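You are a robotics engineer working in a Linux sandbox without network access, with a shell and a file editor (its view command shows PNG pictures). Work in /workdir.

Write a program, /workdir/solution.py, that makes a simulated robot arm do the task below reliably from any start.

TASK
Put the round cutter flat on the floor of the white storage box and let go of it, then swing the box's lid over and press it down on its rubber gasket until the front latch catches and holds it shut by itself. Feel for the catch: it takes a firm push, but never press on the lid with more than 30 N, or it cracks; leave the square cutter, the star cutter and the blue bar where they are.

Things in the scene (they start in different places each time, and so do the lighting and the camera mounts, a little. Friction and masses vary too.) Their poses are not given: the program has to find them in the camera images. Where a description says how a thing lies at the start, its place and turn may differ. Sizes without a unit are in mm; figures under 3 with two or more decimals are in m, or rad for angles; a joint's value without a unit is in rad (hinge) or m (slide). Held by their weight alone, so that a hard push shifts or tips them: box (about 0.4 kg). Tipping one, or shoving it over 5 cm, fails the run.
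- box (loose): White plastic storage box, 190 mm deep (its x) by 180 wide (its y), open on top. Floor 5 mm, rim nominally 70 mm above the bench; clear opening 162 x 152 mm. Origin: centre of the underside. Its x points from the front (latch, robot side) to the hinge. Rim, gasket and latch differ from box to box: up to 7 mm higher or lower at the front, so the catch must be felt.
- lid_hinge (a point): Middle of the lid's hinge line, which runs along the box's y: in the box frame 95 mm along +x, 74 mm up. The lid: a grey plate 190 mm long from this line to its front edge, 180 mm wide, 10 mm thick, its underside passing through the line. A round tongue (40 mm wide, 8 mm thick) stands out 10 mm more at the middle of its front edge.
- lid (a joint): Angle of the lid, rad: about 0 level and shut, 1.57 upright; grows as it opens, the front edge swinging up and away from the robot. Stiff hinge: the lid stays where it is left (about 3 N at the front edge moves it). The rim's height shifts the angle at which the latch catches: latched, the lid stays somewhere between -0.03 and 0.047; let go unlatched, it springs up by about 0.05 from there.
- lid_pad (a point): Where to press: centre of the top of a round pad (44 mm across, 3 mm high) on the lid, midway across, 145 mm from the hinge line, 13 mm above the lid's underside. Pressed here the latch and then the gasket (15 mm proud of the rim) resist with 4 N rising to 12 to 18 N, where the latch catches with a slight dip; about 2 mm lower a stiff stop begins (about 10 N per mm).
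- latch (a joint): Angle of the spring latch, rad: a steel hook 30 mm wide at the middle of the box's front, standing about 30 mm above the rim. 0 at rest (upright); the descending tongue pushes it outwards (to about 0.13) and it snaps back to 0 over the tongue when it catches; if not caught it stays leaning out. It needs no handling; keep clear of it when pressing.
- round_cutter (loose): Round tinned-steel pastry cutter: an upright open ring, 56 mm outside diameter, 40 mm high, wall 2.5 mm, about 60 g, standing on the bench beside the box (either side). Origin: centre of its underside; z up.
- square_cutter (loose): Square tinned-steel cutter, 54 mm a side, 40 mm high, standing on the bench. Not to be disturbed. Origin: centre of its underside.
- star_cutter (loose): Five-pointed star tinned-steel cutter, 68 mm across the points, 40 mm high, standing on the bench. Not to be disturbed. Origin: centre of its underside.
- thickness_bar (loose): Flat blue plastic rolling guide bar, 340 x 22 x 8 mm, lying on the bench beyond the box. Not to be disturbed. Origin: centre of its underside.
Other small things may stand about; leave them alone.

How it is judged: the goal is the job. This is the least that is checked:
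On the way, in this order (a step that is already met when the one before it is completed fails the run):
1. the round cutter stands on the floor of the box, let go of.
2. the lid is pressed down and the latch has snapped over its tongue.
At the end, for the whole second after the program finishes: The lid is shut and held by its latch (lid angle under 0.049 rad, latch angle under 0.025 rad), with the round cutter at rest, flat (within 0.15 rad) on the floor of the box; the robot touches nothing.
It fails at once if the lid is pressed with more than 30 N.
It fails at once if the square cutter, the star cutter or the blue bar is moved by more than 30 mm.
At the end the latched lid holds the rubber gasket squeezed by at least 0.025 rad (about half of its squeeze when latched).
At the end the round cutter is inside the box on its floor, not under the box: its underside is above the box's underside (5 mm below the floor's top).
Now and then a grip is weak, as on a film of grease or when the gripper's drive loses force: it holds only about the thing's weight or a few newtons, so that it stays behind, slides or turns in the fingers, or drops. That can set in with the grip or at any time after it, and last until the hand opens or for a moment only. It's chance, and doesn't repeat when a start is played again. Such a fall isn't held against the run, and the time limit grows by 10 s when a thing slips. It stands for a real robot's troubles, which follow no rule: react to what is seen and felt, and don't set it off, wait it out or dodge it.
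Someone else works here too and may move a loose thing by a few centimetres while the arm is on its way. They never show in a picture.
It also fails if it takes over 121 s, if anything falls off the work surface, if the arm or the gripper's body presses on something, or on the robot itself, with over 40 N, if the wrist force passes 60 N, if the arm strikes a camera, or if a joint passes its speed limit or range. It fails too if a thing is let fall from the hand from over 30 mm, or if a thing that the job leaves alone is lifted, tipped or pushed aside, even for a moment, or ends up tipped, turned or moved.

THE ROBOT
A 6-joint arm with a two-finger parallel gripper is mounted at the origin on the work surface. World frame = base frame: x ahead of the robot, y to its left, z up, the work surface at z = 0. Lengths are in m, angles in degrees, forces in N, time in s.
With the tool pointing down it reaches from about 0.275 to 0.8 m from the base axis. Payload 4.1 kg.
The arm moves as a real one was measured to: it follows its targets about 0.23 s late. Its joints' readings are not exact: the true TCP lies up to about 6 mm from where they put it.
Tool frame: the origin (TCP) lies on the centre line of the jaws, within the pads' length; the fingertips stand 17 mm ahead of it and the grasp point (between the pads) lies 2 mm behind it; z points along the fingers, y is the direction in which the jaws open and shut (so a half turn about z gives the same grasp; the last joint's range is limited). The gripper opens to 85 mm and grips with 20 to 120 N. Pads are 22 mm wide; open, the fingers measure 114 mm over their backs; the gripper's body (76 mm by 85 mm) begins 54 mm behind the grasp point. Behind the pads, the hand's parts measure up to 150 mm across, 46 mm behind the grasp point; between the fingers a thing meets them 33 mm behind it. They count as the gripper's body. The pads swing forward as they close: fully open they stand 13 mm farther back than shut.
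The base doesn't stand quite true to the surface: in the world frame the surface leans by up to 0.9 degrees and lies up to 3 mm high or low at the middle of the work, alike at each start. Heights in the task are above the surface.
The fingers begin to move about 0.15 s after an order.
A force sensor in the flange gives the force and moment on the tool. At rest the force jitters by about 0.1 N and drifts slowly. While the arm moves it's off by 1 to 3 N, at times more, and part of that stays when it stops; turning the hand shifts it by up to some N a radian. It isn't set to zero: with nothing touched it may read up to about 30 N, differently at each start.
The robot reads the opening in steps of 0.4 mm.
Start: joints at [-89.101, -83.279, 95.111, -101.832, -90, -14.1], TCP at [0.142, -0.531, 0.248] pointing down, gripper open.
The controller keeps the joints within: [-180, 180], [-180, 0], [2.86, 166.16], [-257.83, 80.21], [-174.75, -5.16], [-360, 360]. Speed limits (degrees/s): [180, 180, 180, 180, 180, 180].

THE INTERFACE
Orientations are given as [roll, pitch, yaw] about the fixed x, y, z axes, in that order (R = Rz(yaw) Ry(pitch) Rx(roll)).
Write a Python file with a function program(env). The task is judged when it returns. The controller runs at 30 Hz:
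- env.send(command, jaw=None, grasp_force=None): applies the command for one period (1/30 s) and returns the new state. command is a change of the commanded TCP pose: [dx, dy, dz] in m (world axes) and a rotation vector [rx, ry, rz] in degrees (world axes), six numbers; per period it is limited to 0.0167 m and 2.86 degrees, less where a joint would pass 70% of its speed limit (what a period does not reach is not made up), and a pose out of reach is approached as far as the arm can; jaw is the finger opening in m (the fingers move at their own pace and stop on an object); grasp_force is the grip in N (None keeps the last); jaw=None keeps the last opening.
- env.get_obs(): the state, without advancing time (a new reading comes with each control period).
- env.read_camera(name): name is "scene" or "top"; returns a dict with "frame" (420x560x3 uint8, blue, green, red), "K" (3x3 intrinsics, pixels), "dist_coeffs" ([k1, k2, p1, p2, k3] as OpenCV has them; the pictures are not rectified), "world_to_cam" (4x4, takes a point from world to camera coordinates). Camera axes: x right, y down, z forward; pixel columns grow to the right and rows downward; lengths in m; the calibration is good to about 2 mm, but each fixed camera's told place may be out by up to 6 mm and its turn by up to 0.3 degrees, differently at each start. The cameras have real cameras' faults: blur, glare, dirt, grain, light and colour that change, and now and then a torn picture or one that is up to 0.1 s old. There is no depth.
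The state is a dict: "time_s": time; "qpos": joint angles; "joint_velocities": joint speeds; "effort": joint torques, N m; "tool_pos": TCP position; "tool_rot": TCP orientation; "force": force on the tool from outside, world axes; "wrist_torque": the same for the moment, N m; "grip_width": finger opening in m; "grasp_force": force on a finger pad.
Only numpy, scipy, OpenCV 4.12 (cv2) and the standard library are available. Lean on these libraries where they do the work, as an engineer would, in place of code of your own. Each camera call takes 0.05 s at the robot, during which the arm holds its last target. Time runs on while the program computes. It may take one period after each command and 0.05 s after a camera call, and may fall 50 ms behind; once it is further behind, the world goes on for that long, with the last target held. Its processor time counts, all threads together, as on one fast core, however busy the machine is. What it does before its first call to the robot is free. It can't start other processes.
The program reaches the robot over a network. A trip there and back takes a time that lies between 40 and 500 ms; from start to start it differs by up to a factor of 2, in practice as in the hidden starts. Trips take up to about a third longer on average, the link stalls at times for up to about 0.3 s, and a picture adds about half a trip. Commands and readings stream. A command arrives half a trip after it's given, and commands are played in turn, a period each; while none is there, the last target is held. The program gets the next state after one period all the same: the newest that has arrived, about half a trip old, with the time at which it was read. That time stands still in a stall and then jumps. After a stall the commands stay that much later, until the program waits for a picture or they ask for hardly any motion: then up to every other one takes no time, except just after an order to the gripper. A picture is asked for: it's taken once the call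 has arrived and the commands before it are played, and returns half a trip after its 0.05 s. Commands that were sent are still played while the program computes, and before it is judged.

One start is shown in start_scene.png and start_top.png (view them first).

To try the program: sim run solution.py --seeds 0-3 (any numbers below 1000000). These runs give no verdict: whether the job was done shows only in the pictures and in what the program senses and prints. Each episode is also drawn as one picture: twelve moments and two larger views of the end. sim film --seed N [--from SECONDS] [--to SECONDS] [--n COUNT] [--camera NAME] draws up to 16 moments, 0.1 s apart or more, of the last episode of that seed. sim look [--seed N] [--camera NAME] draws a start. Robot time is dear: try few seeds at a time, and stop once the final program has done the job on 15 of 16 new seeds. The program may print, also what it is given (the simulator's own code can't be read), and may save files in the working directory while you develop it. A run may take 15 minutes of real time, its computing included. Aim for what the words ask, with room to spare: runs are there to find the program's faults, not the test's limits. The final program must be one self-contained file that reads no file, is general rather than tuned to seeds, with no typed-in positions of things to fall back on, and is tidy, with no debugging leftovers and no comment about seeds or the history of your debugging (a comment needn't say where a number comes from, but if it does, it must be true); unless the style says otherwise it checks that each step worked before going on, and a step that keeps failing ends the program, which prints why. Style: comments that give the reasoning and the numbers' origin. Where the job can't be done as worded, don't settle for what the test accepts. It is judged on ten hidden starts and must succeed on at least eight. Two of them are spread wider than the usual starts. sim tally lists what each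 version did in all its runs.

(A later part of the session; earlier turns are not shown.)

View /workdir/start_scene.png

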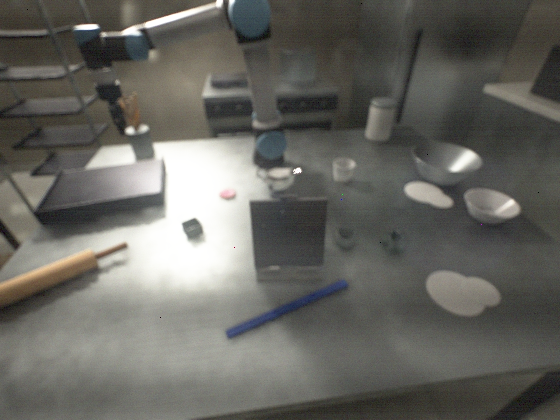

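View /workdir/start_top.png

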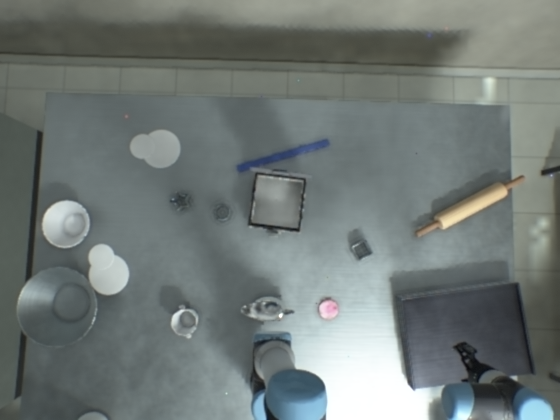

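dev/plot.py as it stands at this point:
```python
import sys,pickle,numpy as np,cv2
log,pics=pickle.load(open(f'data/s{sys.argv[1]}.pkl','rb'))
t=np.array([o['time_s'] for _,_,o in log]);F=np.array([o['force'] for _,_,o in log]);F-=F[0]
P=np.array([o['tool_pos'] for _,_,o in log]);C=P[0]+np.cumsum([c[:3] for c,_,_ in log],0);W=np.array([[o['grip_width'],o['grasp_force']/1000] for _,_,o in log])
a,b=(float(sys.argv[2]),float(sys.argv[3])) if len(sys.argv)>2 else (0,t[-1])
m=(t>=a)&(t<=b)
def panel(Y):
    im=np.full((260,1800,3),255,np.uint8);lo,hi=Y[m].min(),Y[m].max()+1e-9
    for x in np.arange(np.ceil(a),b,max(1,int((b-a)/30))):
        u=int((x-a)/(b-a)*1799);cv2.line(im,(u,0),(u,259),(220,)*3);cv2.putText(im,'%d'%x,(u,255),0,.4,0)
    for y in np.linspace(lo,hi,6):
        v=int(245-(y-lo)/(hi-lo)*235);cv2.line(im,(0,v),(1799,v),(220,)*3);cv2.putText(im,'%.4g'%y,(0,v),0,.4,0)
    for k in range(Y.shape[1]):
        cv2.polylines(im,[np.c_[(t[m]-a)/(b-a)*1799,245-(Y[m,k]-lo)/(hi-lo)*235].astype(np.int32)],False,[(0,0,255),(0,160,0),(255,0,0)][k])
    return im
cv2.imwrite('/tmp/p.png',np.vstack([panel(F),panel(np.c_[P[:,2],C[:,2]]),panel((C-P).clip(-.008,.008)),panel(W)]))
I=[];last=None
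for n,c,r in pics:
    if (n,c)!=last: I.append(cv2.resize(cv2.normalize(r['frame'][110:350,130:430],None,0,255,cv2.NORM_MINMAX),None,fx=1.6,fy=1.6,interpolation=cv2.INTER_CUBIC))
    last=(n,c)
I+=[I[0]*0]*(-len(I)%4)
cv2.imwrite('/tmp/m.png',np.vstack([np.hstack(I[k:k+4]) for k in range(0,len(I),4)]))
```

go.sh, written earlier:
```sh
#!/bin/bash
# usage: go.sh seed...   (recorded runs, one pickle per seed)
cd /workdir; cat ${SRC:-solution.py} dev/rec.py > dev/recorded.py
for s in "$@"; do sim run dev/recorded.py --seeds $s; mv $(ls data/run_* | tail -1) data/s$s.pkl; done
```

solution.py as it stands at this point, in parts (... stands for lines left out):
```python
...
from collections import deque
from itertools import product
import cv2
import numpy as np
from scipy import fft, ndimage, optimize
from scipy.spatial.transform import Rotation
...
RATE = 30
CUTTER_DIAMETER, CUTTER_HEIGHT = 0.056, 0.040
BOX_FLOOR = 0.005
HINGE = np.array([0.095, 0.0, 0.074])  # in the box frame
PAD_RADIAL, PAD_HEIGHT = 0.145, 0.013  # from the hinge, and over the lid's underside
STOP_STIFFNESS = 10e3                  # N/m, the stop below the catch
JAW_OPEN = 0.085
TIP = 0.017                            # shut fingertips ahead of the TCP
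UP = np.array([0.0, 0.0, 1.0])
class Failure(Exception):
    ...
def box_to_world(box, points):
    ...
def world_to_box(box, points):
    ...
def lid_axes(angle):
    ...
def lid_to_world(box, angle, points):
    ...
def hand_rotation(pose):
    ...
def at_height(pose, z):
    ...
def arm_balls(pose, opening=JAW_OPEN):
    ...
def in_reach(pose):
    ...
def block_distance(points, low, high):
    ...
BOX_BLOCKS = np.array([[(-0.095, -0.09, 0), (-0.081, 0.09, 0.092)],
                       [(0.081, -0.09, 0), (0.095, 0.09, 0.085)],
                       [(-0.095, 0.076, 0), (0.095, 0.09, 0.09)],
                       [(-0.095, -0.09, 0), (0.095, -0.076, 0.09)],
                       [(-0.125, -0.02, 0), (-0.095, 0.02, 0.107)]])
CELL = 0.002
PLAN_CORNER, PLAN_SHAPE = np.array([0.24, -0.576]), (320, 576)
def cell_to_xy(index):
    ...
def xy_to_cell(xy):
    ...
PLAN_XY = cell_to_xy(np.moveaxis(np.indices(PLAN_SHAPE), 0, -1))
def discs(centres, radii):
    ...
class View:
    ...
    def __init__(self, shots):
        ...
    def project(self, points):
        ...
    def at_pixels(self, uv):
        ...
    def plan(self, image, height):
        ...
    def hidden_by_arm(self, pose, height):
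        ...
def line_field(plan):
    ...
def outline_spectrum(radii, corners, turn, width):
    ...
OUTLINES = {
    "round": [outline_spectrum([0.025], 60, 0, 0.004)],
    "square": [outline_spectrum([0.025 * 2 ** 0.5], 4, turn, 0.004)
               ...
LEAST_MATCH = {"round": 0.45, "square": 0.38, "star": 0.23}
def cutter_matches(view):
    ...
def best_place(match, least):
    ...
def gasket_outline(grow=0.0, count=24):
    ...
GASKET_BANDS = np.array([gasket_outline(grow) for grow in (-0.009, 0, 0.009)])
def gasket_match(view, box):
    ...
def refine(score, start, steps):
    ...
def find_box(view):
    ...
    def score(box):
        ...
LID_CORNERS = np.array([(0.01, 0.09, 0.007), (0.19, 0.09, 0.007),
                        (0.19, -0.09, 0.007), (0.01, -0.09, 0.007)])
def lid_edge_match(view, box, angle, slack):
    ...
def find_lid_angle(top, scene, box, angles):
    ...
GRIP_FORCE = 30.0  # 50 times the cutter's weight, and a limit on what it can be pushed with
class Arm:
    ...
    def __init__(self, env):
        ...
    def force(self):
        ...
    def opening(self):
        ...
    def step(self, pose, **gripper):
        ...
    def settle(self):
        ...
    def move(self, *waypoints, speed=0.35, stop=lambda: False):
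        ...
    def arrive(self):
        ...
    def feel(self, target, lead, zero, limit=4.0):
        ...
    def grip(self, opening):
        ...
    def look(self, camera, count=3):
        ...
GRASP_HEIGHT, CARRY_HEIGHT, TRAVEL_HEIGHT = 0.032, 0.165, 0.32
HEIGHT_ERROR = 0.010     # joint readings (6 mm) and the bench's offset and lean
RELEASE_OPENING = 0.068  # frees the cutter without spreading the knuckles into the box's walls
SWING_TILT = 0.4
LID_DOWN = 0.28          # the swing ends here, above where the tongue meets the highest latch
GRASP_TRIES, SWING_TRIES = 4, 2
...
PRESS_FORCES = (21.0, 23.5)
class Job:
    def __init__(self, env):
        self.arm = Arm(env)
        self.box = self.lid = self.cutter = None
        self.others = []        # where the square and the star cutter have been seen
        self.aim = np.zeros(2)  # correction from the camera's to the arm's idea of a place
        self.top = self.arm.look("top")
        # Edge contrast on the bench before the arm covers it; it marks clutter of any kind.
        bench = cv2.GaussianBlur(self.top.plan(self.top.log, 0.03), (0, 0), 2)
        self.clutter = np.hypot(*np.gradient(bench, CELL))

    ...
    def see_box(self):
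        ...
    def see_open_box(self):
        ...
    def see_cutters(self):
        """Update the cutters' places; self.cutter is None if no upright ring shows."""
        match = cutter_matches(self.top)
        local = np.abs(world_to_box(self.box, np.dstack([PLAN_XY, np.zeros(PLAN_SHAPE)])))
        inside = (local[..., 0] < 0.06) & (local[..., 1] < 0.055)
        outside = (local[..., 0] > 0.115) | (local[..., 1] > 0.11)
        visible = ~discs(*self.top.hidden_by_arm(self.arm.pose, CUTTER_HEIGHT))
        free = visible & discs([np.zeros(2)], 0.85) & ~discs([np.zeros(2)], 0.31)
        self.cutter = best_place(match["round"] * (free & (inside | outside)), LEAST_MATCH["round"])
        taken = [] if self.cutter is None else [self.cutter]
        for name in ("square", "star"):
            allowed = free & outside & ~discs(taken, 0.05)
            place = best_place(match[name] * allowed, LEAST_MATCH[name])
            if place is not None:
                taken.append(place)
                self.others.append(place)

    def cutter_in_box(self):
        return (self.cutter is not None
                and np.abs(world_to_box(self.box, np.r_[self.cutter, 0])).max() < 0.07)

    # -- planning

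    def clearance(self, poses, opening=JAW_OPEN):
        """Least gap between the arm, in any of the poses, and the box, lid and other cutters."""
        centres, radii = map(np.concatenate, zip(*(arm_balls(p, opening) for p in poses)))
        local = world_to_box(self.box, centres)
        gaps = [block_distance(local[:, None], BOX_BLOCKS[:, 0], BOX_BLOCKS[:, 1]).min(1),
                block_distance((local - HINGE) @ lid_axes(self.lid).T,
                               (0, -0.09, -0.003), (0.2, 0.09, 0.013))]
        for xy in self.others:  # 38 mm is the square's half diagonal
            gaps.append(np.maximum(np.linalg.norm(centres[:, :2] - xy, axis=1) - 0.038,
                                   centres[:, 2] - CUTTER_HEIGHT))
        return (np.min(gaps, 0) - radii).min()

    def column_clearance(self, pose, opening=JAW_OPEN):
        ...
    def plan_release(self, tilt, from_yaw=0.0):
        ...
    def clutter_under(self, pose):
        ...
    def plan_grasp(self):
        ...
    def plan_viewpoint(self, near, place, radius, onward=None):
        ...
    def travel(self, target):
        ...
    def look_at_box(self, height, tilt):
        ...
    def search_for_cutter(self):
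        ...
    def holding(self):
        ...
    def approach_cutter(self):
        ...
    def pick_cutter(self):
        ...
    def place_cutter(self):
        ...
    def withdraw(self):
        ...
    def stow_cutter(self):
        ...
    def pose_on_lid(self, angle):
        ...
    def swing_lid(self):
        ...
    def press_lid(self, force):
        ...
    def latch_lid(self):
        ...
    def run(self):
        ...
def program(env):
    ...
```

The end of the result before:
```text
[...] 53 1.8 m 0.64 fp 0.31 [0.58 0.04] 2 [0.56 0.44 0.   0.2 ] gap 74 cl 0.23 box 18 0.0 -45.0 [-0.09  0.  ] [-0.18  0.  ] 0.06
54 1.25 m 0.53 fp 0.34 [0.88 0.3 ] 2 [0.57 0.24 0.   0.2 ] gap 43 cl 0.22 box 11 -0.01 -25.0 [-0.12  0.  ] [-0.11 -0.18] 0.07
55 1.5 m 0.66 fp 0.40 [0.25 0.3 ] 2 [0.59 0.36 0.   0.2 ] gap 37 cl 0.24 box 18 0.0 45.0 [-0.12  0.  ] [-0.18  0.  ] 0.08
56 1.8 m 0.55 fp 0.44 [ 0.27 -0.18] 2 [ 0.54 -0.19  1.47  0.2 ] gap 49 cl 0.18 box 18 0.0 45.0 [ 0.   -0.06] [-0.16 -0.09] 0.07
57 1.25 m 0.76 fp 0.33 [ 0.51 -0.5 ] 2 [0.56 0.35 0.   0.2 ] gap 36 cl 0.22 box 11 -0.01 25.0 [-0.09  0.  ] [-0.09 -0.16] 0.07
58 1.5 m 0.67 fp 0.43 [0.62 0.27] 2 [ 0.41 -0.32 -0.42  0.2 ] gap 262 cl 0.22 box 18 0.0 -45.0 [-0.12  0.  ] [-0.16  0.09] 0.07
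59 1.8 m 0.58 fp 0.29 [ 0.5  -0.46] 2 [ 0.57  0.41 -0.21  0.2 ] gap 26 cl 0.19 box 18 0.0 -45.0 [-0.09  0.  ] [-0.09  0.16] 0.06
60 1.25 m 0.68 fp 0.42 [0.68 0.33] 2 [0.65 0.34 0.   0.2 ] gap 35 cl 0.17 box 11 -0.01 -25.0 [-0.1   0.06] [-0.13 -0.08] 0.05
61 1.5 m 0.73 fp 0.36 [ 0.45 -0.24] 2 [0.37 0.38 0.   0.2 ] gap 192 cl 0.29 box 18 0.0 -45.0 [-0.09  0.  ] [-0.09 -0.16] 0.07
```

```bash
cd /workdir; python3 - <<'E'
s=open('solution.py').read()
a=s.index("        self.cutter = best_place(match[\"round\"]"); b=s.index("    def cutter_in_box")
s=s[:a]+'''        allowed = free & (inside | outside) & ~discs(list(self.others.values()), 0.045)
        self.cutter = best_place(match["round"] * allowed, LEAST_MATCH["round"])
        taken = [] if self.cutter is None else [self.cutter]
        for name in ("square", "star"):
            allowed = free & outside & ~discs(taken, 0.05)
            if name in self.others:
                # It moves a few centimetres at most; if the arm hides it, the last place stands.
                allowed &= discs([self.others[name]], 0.06) & visible[tuple(
                    np.rint(xy_to_cell(self.others[name])).astype(int))]
            place = best_place(match[name] * allowed, LEAST_MATCH[name])
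            if place is not None:
                taken.append(place)
                self.others[name] = place

'''+s[b:]
s=s.replace("self.others = []        # where the square and the star cutter have been seen","self.others = {}        # where the square and the star cutter were last seen")
s=s.replace("for xy in self.others:","for xy in self.others.values():")
open('solution.py','w').write(s)
E
dev/go.sh 0 1 4 12
```

```text
seed 0: ran (66.92 s, 1.84 s of it while the program computed)
  peaks (forces smoothed over 0.04 s; joint_speed as a share of its limit): {'wrist_N': 21.38, 'joint_speed': 0.54}
  printed:
    DBG start [ 0.52414993 -0.07160005 -0.24358145] 1.3200000000000003 [ 0.51  -0.232] {'square': array([0.484, 0.292]), 'star': array([0.618, 0.272])}
    DBG stowed [ 0.52437162 -0.07141382 -0.24509692] 1.3200000000000003 [ 0.518 -0.07 ] 32.8417
    DBG lid after swing 0.32999999999999996 (array([ 0.24474079,  0.04011033, -0.21037312]), np.float32(0.12812652))
    DBG 0.1202 [-0.2 -0.6 -0.6]
    DBG 0.118 [ 0.4 -0.5 -0.4]
    DBG 0.116 [-0.5  0.   4.2]
    DBG 0.1143 [-2.3  1.  11.8]
    DBG 0.1131 [-2.   1.2 11.3]
    DBG 0.1119 [-1.6  0.9 12.1]
    DBG 0.1108 [-1.2  0.8 13.2]
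    DBG 0.1098 [-1.2  1.2 14.9]
    DBG 0.1089 [-0.8  1.2 14.7]
    DBG 0.1081 [-1.4  1.9 17.3]
    DBG 0.1076 [-1.7  2.  19.4]
    DBG 0.1071 [-1.7  1.9 20.2]
    DBG 0.1068 [-1.8  1.9 21. ]
    DBG recheck 12.059670800462506 [ 0.30883417 -0.0529453   0.75618979] 64.225
    Done: the round cutter is in the box and the lid is latched.
seed 0 drawn, picture: /workdir/pics/film_4_0.png
1 run
seed 1: ran (63.61 s, 0.97 s of it while the program computed)
  peaks (forces smoothed over 0.04 s; joint_speed as a share of its limit): {'wrist_N': 22.08, 'joint_speed': 0.36}
  printed:
    DBG start [0.52953862 0.16125917 0.22062896] 1.4800000000000004 [0.366 0.41 ] {'square': array([0.586, 0.348]), 'star': array([ 0.462, -0.296])}
    DBG stowed [0.52951745 0.16135034 0.2183511 ] 1.4800000000000004 [0.532 0.164] 31.6
    DBG lid after swing 0.32999999999999996 (array([0.35798505, 0.12446544, 0.22086477]), np.float32(0.1336745))
    DBG 0.1241 [ 0.  -0.6 -0.7]
    DBG 0.1221 [-0.7 -0.6  1.8]
    DBG 0.1202 [-1.3 -0.5  6.2]
    DBG 0.1186 [-3.1 -0.3 10.8]
    DBG 0.1174 [-2.5 -0.4 11. ]
    DBG 0.1161 [-2.4 -0.1 11.7]
    DBG 0.115 [-2.8  0.  13.5]
    DBG 0.114 [-2.6  0.  13.8]
    DBG 0.113 [-1.4  0.8 12.7]
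    DBG 0.1121 [-2.8  0.6 17.6]
    DBG 0.1115 [-2.5  0.7 18.4]
    DBG 0.111 [-2.7  0.8 19.3]
    DBG 0.1106 [-3.4  1.  21.5]
    DBG recheck 6.335124044367173 [-0.45976622 -0.2027436   0.22034245] 60.9667
    Done: the round cutter is in the box and the lid is latched.
seed 1 drawn, picture: /workdir/pics/film_5_1.png
1 run
seed 4: ran (75.83 s, 1.29 s of it while the program computed)
  peaks (forces smoothed over 0.04 s; joint_speed as a share of its limit): {'wrist_N': 23.16, 'joint_speed': 0.37}
  printed:
    DBG start [ 0.55822591  0.10601437 -0.21759594] 1.6000000000000005 [0.428 0.212] {'square': array([0.618, 0.304]), 'star': array([0.728, 0.154])}
    DBG stowed [ 0.55823376  0.10600433 -0.21758801] 1.6000000000000005 [0.56  0.102] 35.95
    DBG lid after swing 0.27 (array([ 0.38521683,  0.14694999, -0.21726152]), np.float32(0.17878564))
    DBG 0.1209 [ 0.   0.  -0.6]
    DBG 0.1186 [ 0.1  0.1 -0.1]
    DBG 0.1168 [-2.9 -0.4  9.3]
    DBG 0.1155 [-2.8 -0.4 10.1]
    DBG 0.1142 [-2.  -0.4 10.7]
    DBG 0.1129 [-1.8 -0.8 11.4]
    DBG 0.1118 [-1.8 -1.1 13.5]
    DBG 0.1108 [-1.  -1.2 13.2]
    DBG 0.1097 [ 0.2 -1.1 11.5]
    DBG 0.1088 [-1.8 -1.5 18.3]
    DBG 0.1082 [-1.9 -1.4 19.3]
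    DBG 0.1078 [-2.  -1.4 20.8]
    DBG 0.1076 [-2.8 -1.5 22.9]
    DBG recheck 9.733694498966464 [0.14039595 0.38494426 1.00397409] 72.8917
    Done: the round cutter is in the box and the lid is latched.
seed 4 drawn, picture: /workdir/pics/film_6_4.png
1 run
seed 12: ran (71.89 s, 0.96 s of it while the program computed)
  peaks (forces smoothed over 0.04 s; joint_speed as a share of its limit): {'wrist_N': 23.03, 'joint_speed': 0.3}
  printed:
    DBG start [ 0.56129587 -0.01670451 -0.15879761] 1.6000000000000005 [0.39  0.352] {'square': array([0.628, 0.254]), 'star': array([ 0.46 , -0.296])}
    DBG stowed [ 0.56131537 -0.01671692 -0.15856185] 1.6200000000000006 [ 0.558 -0.008] 35.0167
    DBG lid after swing 0.24 (array([ 0.34021927,  0.00068263, -0.13059381]), np.float32(0.116447665))
    DBG 0.1223 [ 0.2  0.1 -0.3]
    DBG 0.1202 [-0.3  0.4  1.3]
    DBG 0.1184 [-2.6  0.6  9.7]
    DBG 0.1171 [-2.8  0.7 10.8]
    DBG 0.1158 [-2.4  0.6 11.2]
    DBG 0.1146 [-1.7  0.7 11.6]
    DBG 0.1135 [-2.2  0.9 13.6]
    DBG 0.1125 [-1.4  0.6 13.8]
    DBG 0.1115 [-0.5  1.  13.4]
    DBG 0.1107 [-2.3  1.2 18.9]
    DBG 0.1102 [-2.2  1.2 19.7]
    DBG 0.1098 [-2.6  1.3 20.4]
    DBG 0.1095 [-3.4  1.4 22.8]
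    DBG recheck 10.094465433037108 [ 0.17848183 -0.58591036  0.36943518] 69.1167
    Done: the round cutter is in the box and the lid is latched.
seed 12 drawn, picture: /workdir/pics/film_7_12.png
1 run
```

```bash
cd /workdir; python3 dev/plot.py 0
```

View /tmp/p.png

View /workdir/pics/film_6_4.png

```bash
cd /workdir; cat > dev/views.py <<'E'
import sys; sys.path.insert(0,'.')
from solution import *
import pickle,itertools
def load(s):
    log,pics=pickle.load(open(f'data/s{s}.pkl','rb')); V=[]
    for (n,c),g in itertools.groupby(pics,key=lambda p:p[:2]):
        g=[p[2] for p in g]
        if len(g)>1: V.append((n,c,View(g)))
    return log,V
if __name__=='__main__':
  R=[]
  for s in sys.argv[1:]:
    log,V=load(s)
    I=[cv2.resize(cv2.normalize(v.colour[120:340,150:410],None,0,255,cv2.NORM_MINMAX).astype(np.uint8),None,fx=1.3,fy=1.3,interpolation=cv2.INTER_CUBIC) for n,c,v in V[2:]]
    I+=[I[0]*0]*(-len(I)%6)
    R+=[np.hstack(I[k:k+6]) for k in range(0,len(I),6)]
  cv2.imwrite('/tmp/m.png',np.vstack(R))
E
python3 dev/views.py 0 1 4 12
```

View /tmp/m.png

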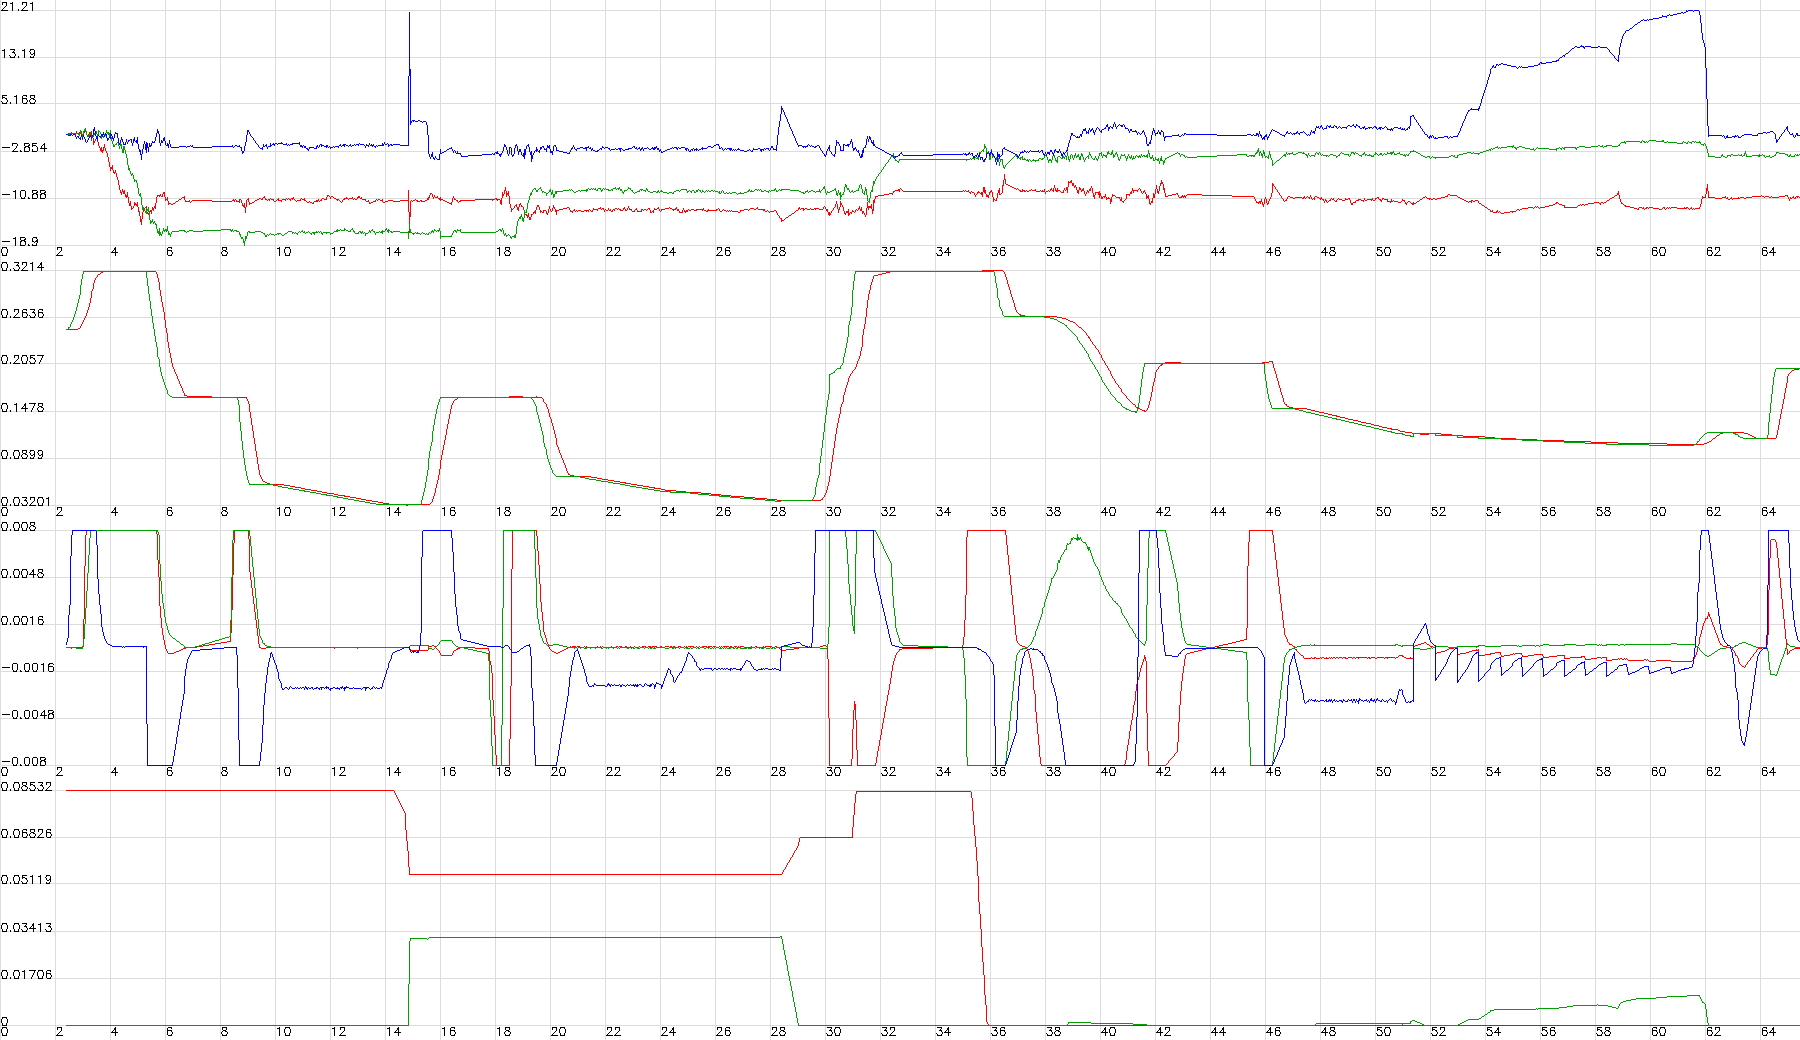

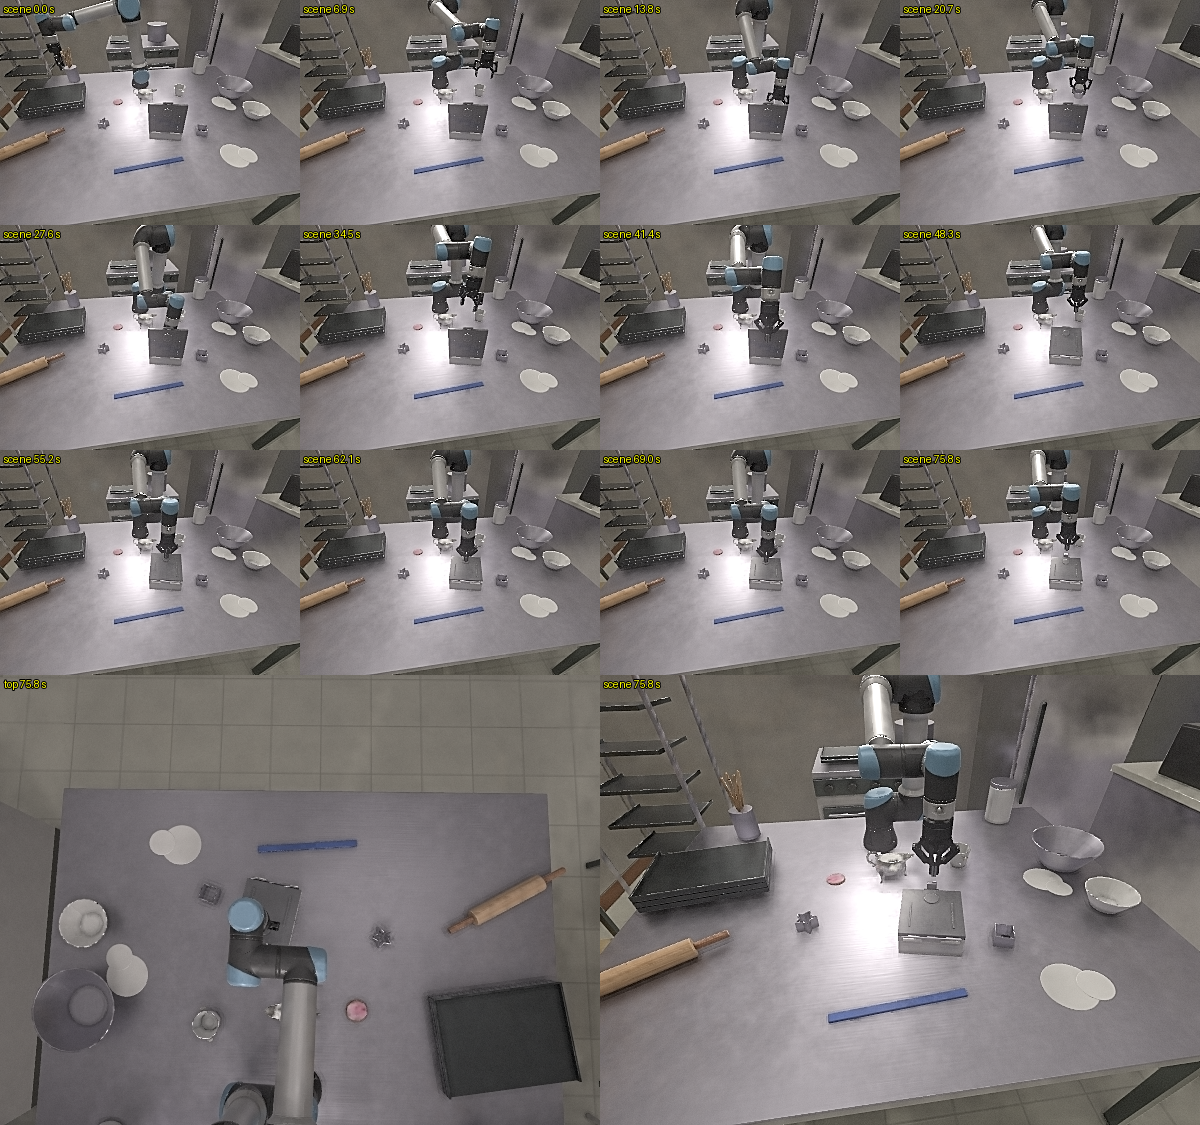

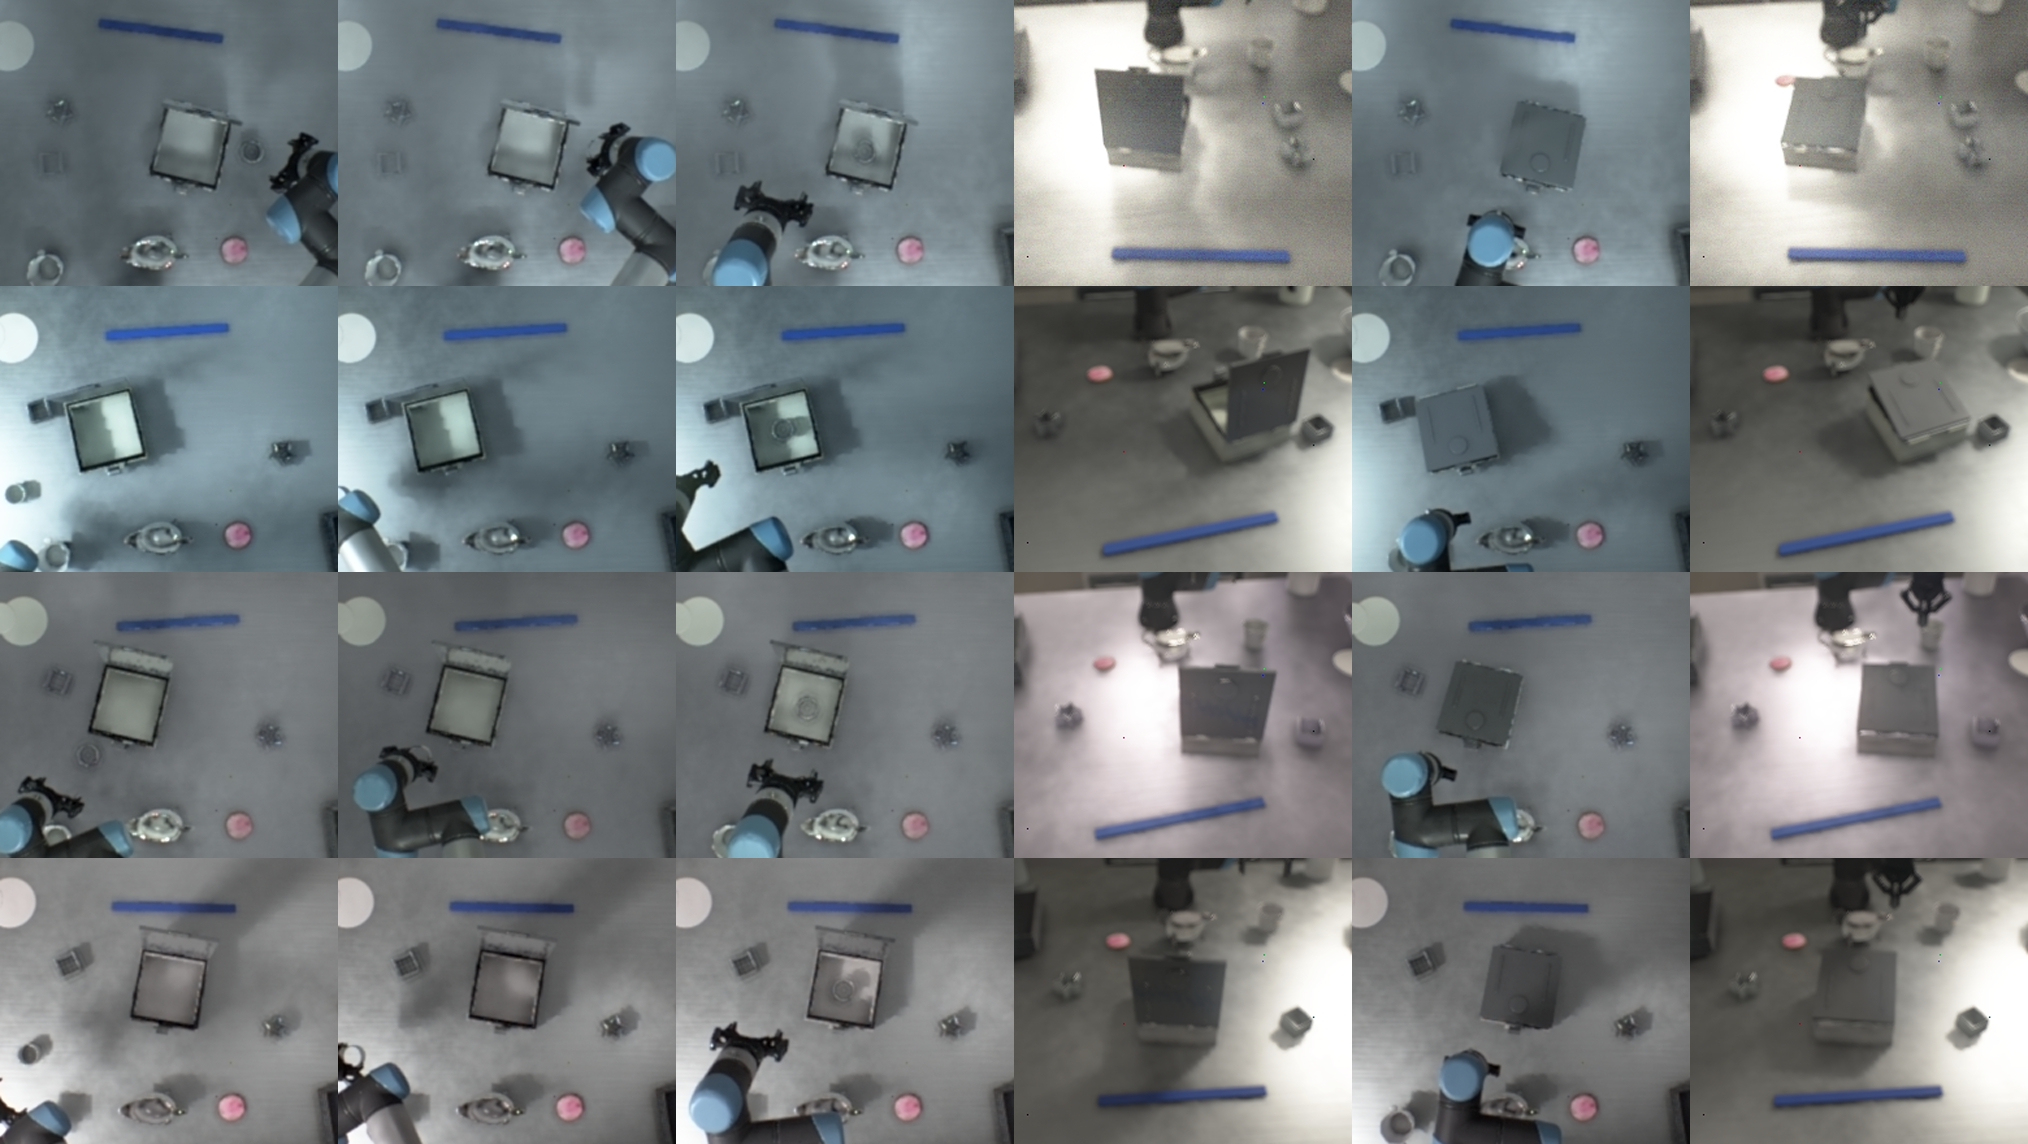

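```bash
cd /workdir; cat > dev/t5.py <<'E'
from views import *
PADK=outline_spectrum([0.022],60,0,0.002)
for s in sys.argv[1:]:
    log,V=load(s); box,_=find_box(V[0][2])
    tops=[v for n,c,v in V if c=='top']
    local=np.abs(world_to_box(box,np.dstack([PLAN_XY,np.zeros(PLAN_SHAPE)])))
    ins=(local[...,0]<.06)&(local[...,1]<.055)
    print(s,'in box',[round(float((cutter_matches(v)['round']*ins).max()),2) for v in tops[:-1]],'box',[round(float(find_box(v)[1]),2) for v in tops])
    pad=lid_to_world(box,.28,[PAD_RADIAL,0,PAD_HEIGHT])
    m=fft.ifft2(fft.fft2(line_field(tops[-1].plan(tops[-1].log,pad[2])))*PADK).real*discs([pad[:2]],.06)
    p=best_place(m,0); print('  pad',m.max().round(2),(p-pad[:2]).round(4),'next',(m*~discs([p],.012)).max().round(2))
    sc=[v for n,c,v in V if c=='scene']
    A=np.arange(0,2.2,.1)
    for t,c in ((tops[-2],sc[-2]),(tops[-1],sc[-1])): print('  ',np.array([lid_edge_match(c,box,a,3)+.5*lid_edge_match(t,box,a,1) for a in A]).round(2).tolist())
E
python3 dev/t5.py 0 1 3 4 12
```

```text
0 in box [0.42, 0.28, 0.29, 0.45] box [0.58, 0.57, 0.59, 0.57, 0.13]
  pad 0.76 [-0.0046 -0.0002] next 0.41
   [0.94, 0.95, 0.93, 0.93, 1.03, 0.94, 0.89, 0.88, 0.84, 0.86, 0.84, 0.87, 0.92, 1.02, 1.03, 0.69, 0.66, 0.43, 0.38, 0.31, 0.25, 0.19]
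   [0.91, 0.97, 1.04, 1.2, 1.13, 1.03, 0.83, 0.69, 0.64, 0.58, 0.53, 0.52, 0.51, 0.6, 0.67, 0.53, 0.36, 0.33, 0.29, 0.22, 0.19, 0.15]
1 in box [0.19, 0.18, 0.15, 0.64] box [0.62, 0.62, 0.62, 0.62, 0.13]
  pad 0.74 [-0.0038  0.0037] next 0.36
   [1.03, 0.96, 0.95, 0.84, 0.82, 0.63, 0.61, 0.63, 0.66, 0.6, 0.63, 0.6, 0.66, 0.79, 0.91, 1.07, 0.77, 0.44, 0.38, 0.35, 0.28, 0.35]
   [0.88, 1.03, 1.17, 1.19, 0.98, 0.7, 0.57, 0.48, 0.49, 0.44, 0.41, 0.38, 0.37, 0.29, 0.39, 0.34, 0.27, 0.22, 0.27, 0.23, 0.27, 0.34]
3 in box [0.28, 0.23, 0.2, 0.54, 0.7] box [0.78, 0.78, 0.74, 0.78, 0.14, 0.13]
  pad 0.81 [-0.0114 -0.0021] next 0.32
   [0.81, 0.9, 1.13, 1.15, 1.0, 0.78, 0.68, 0.66, 0.66, 0.64, 0.6, 0.56, 0.53, 0.48, 0.62, 0.67, 0.62, 0.42, 0.39, 0.33, 0.29, 0.22]
   [0.8, 0.81, 0.64, 0.59, 0.52, 0.49, 0.45, 0.47, 0.46, 0.44, 0.42, 0.39, 0.37, 0.32, 0.44, 0.38, 0.34, 0.44, 0.38, 0.28, 0.25, 0.23]
4 in box [0.12, 0.14, 0.17, 0.51] box [0.79, 0.84, 0.85, 0.78, 0.18]
  pad 0.78 [-0.0044  0.0012] next 0.38
   [0.88, 1.07, 1.07, 1.05, 0.95, 0.74, 0.71, 0.69, 0.68, 0.66, 0.65, 0.64, 0.65, 0.78, 0.89, 0.99, 1.15, 0.96, 0.63, 0.47, 0.43, 0.33]
   [1.01, 1.1, 1.37, 1.4, 1.29, 1.02, 0.9, 0.81, 0.73, 0.65, 0.6, 0.54, 0.52, 0.51, 0.68, 0.66, 0.59, 0.34, 0.34, 0.32, 0.3, 0.26]
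12 in box [-0.0, 0.22, 0.33, 0.62] box [0.72, 0.79, 0.81, 0.71, 0.12]
  pad 0.7 [-0.001   0.0043] next 0.27
   [1.06, 1.08, 1.04, 0.93, 0.94, 0.8, 0.73, 0.71, 0.65, 0.62, 0.61, 0.66, 0.72, 0.84, 0.83, 0.78, 1.09, 0.93, 0.66, 0.5, 0.45, 0.4]
   [0.93, 1.02, 1.17, 1.13, 0.99, 0.91, 0.84, 0.74, 0.68, 0.65, 0.62, 0.59, 0.58, 0.58, 0.62, 0.56, 0.47, 0.41, 0.37, 0.35, 0.31, 0.28]
```

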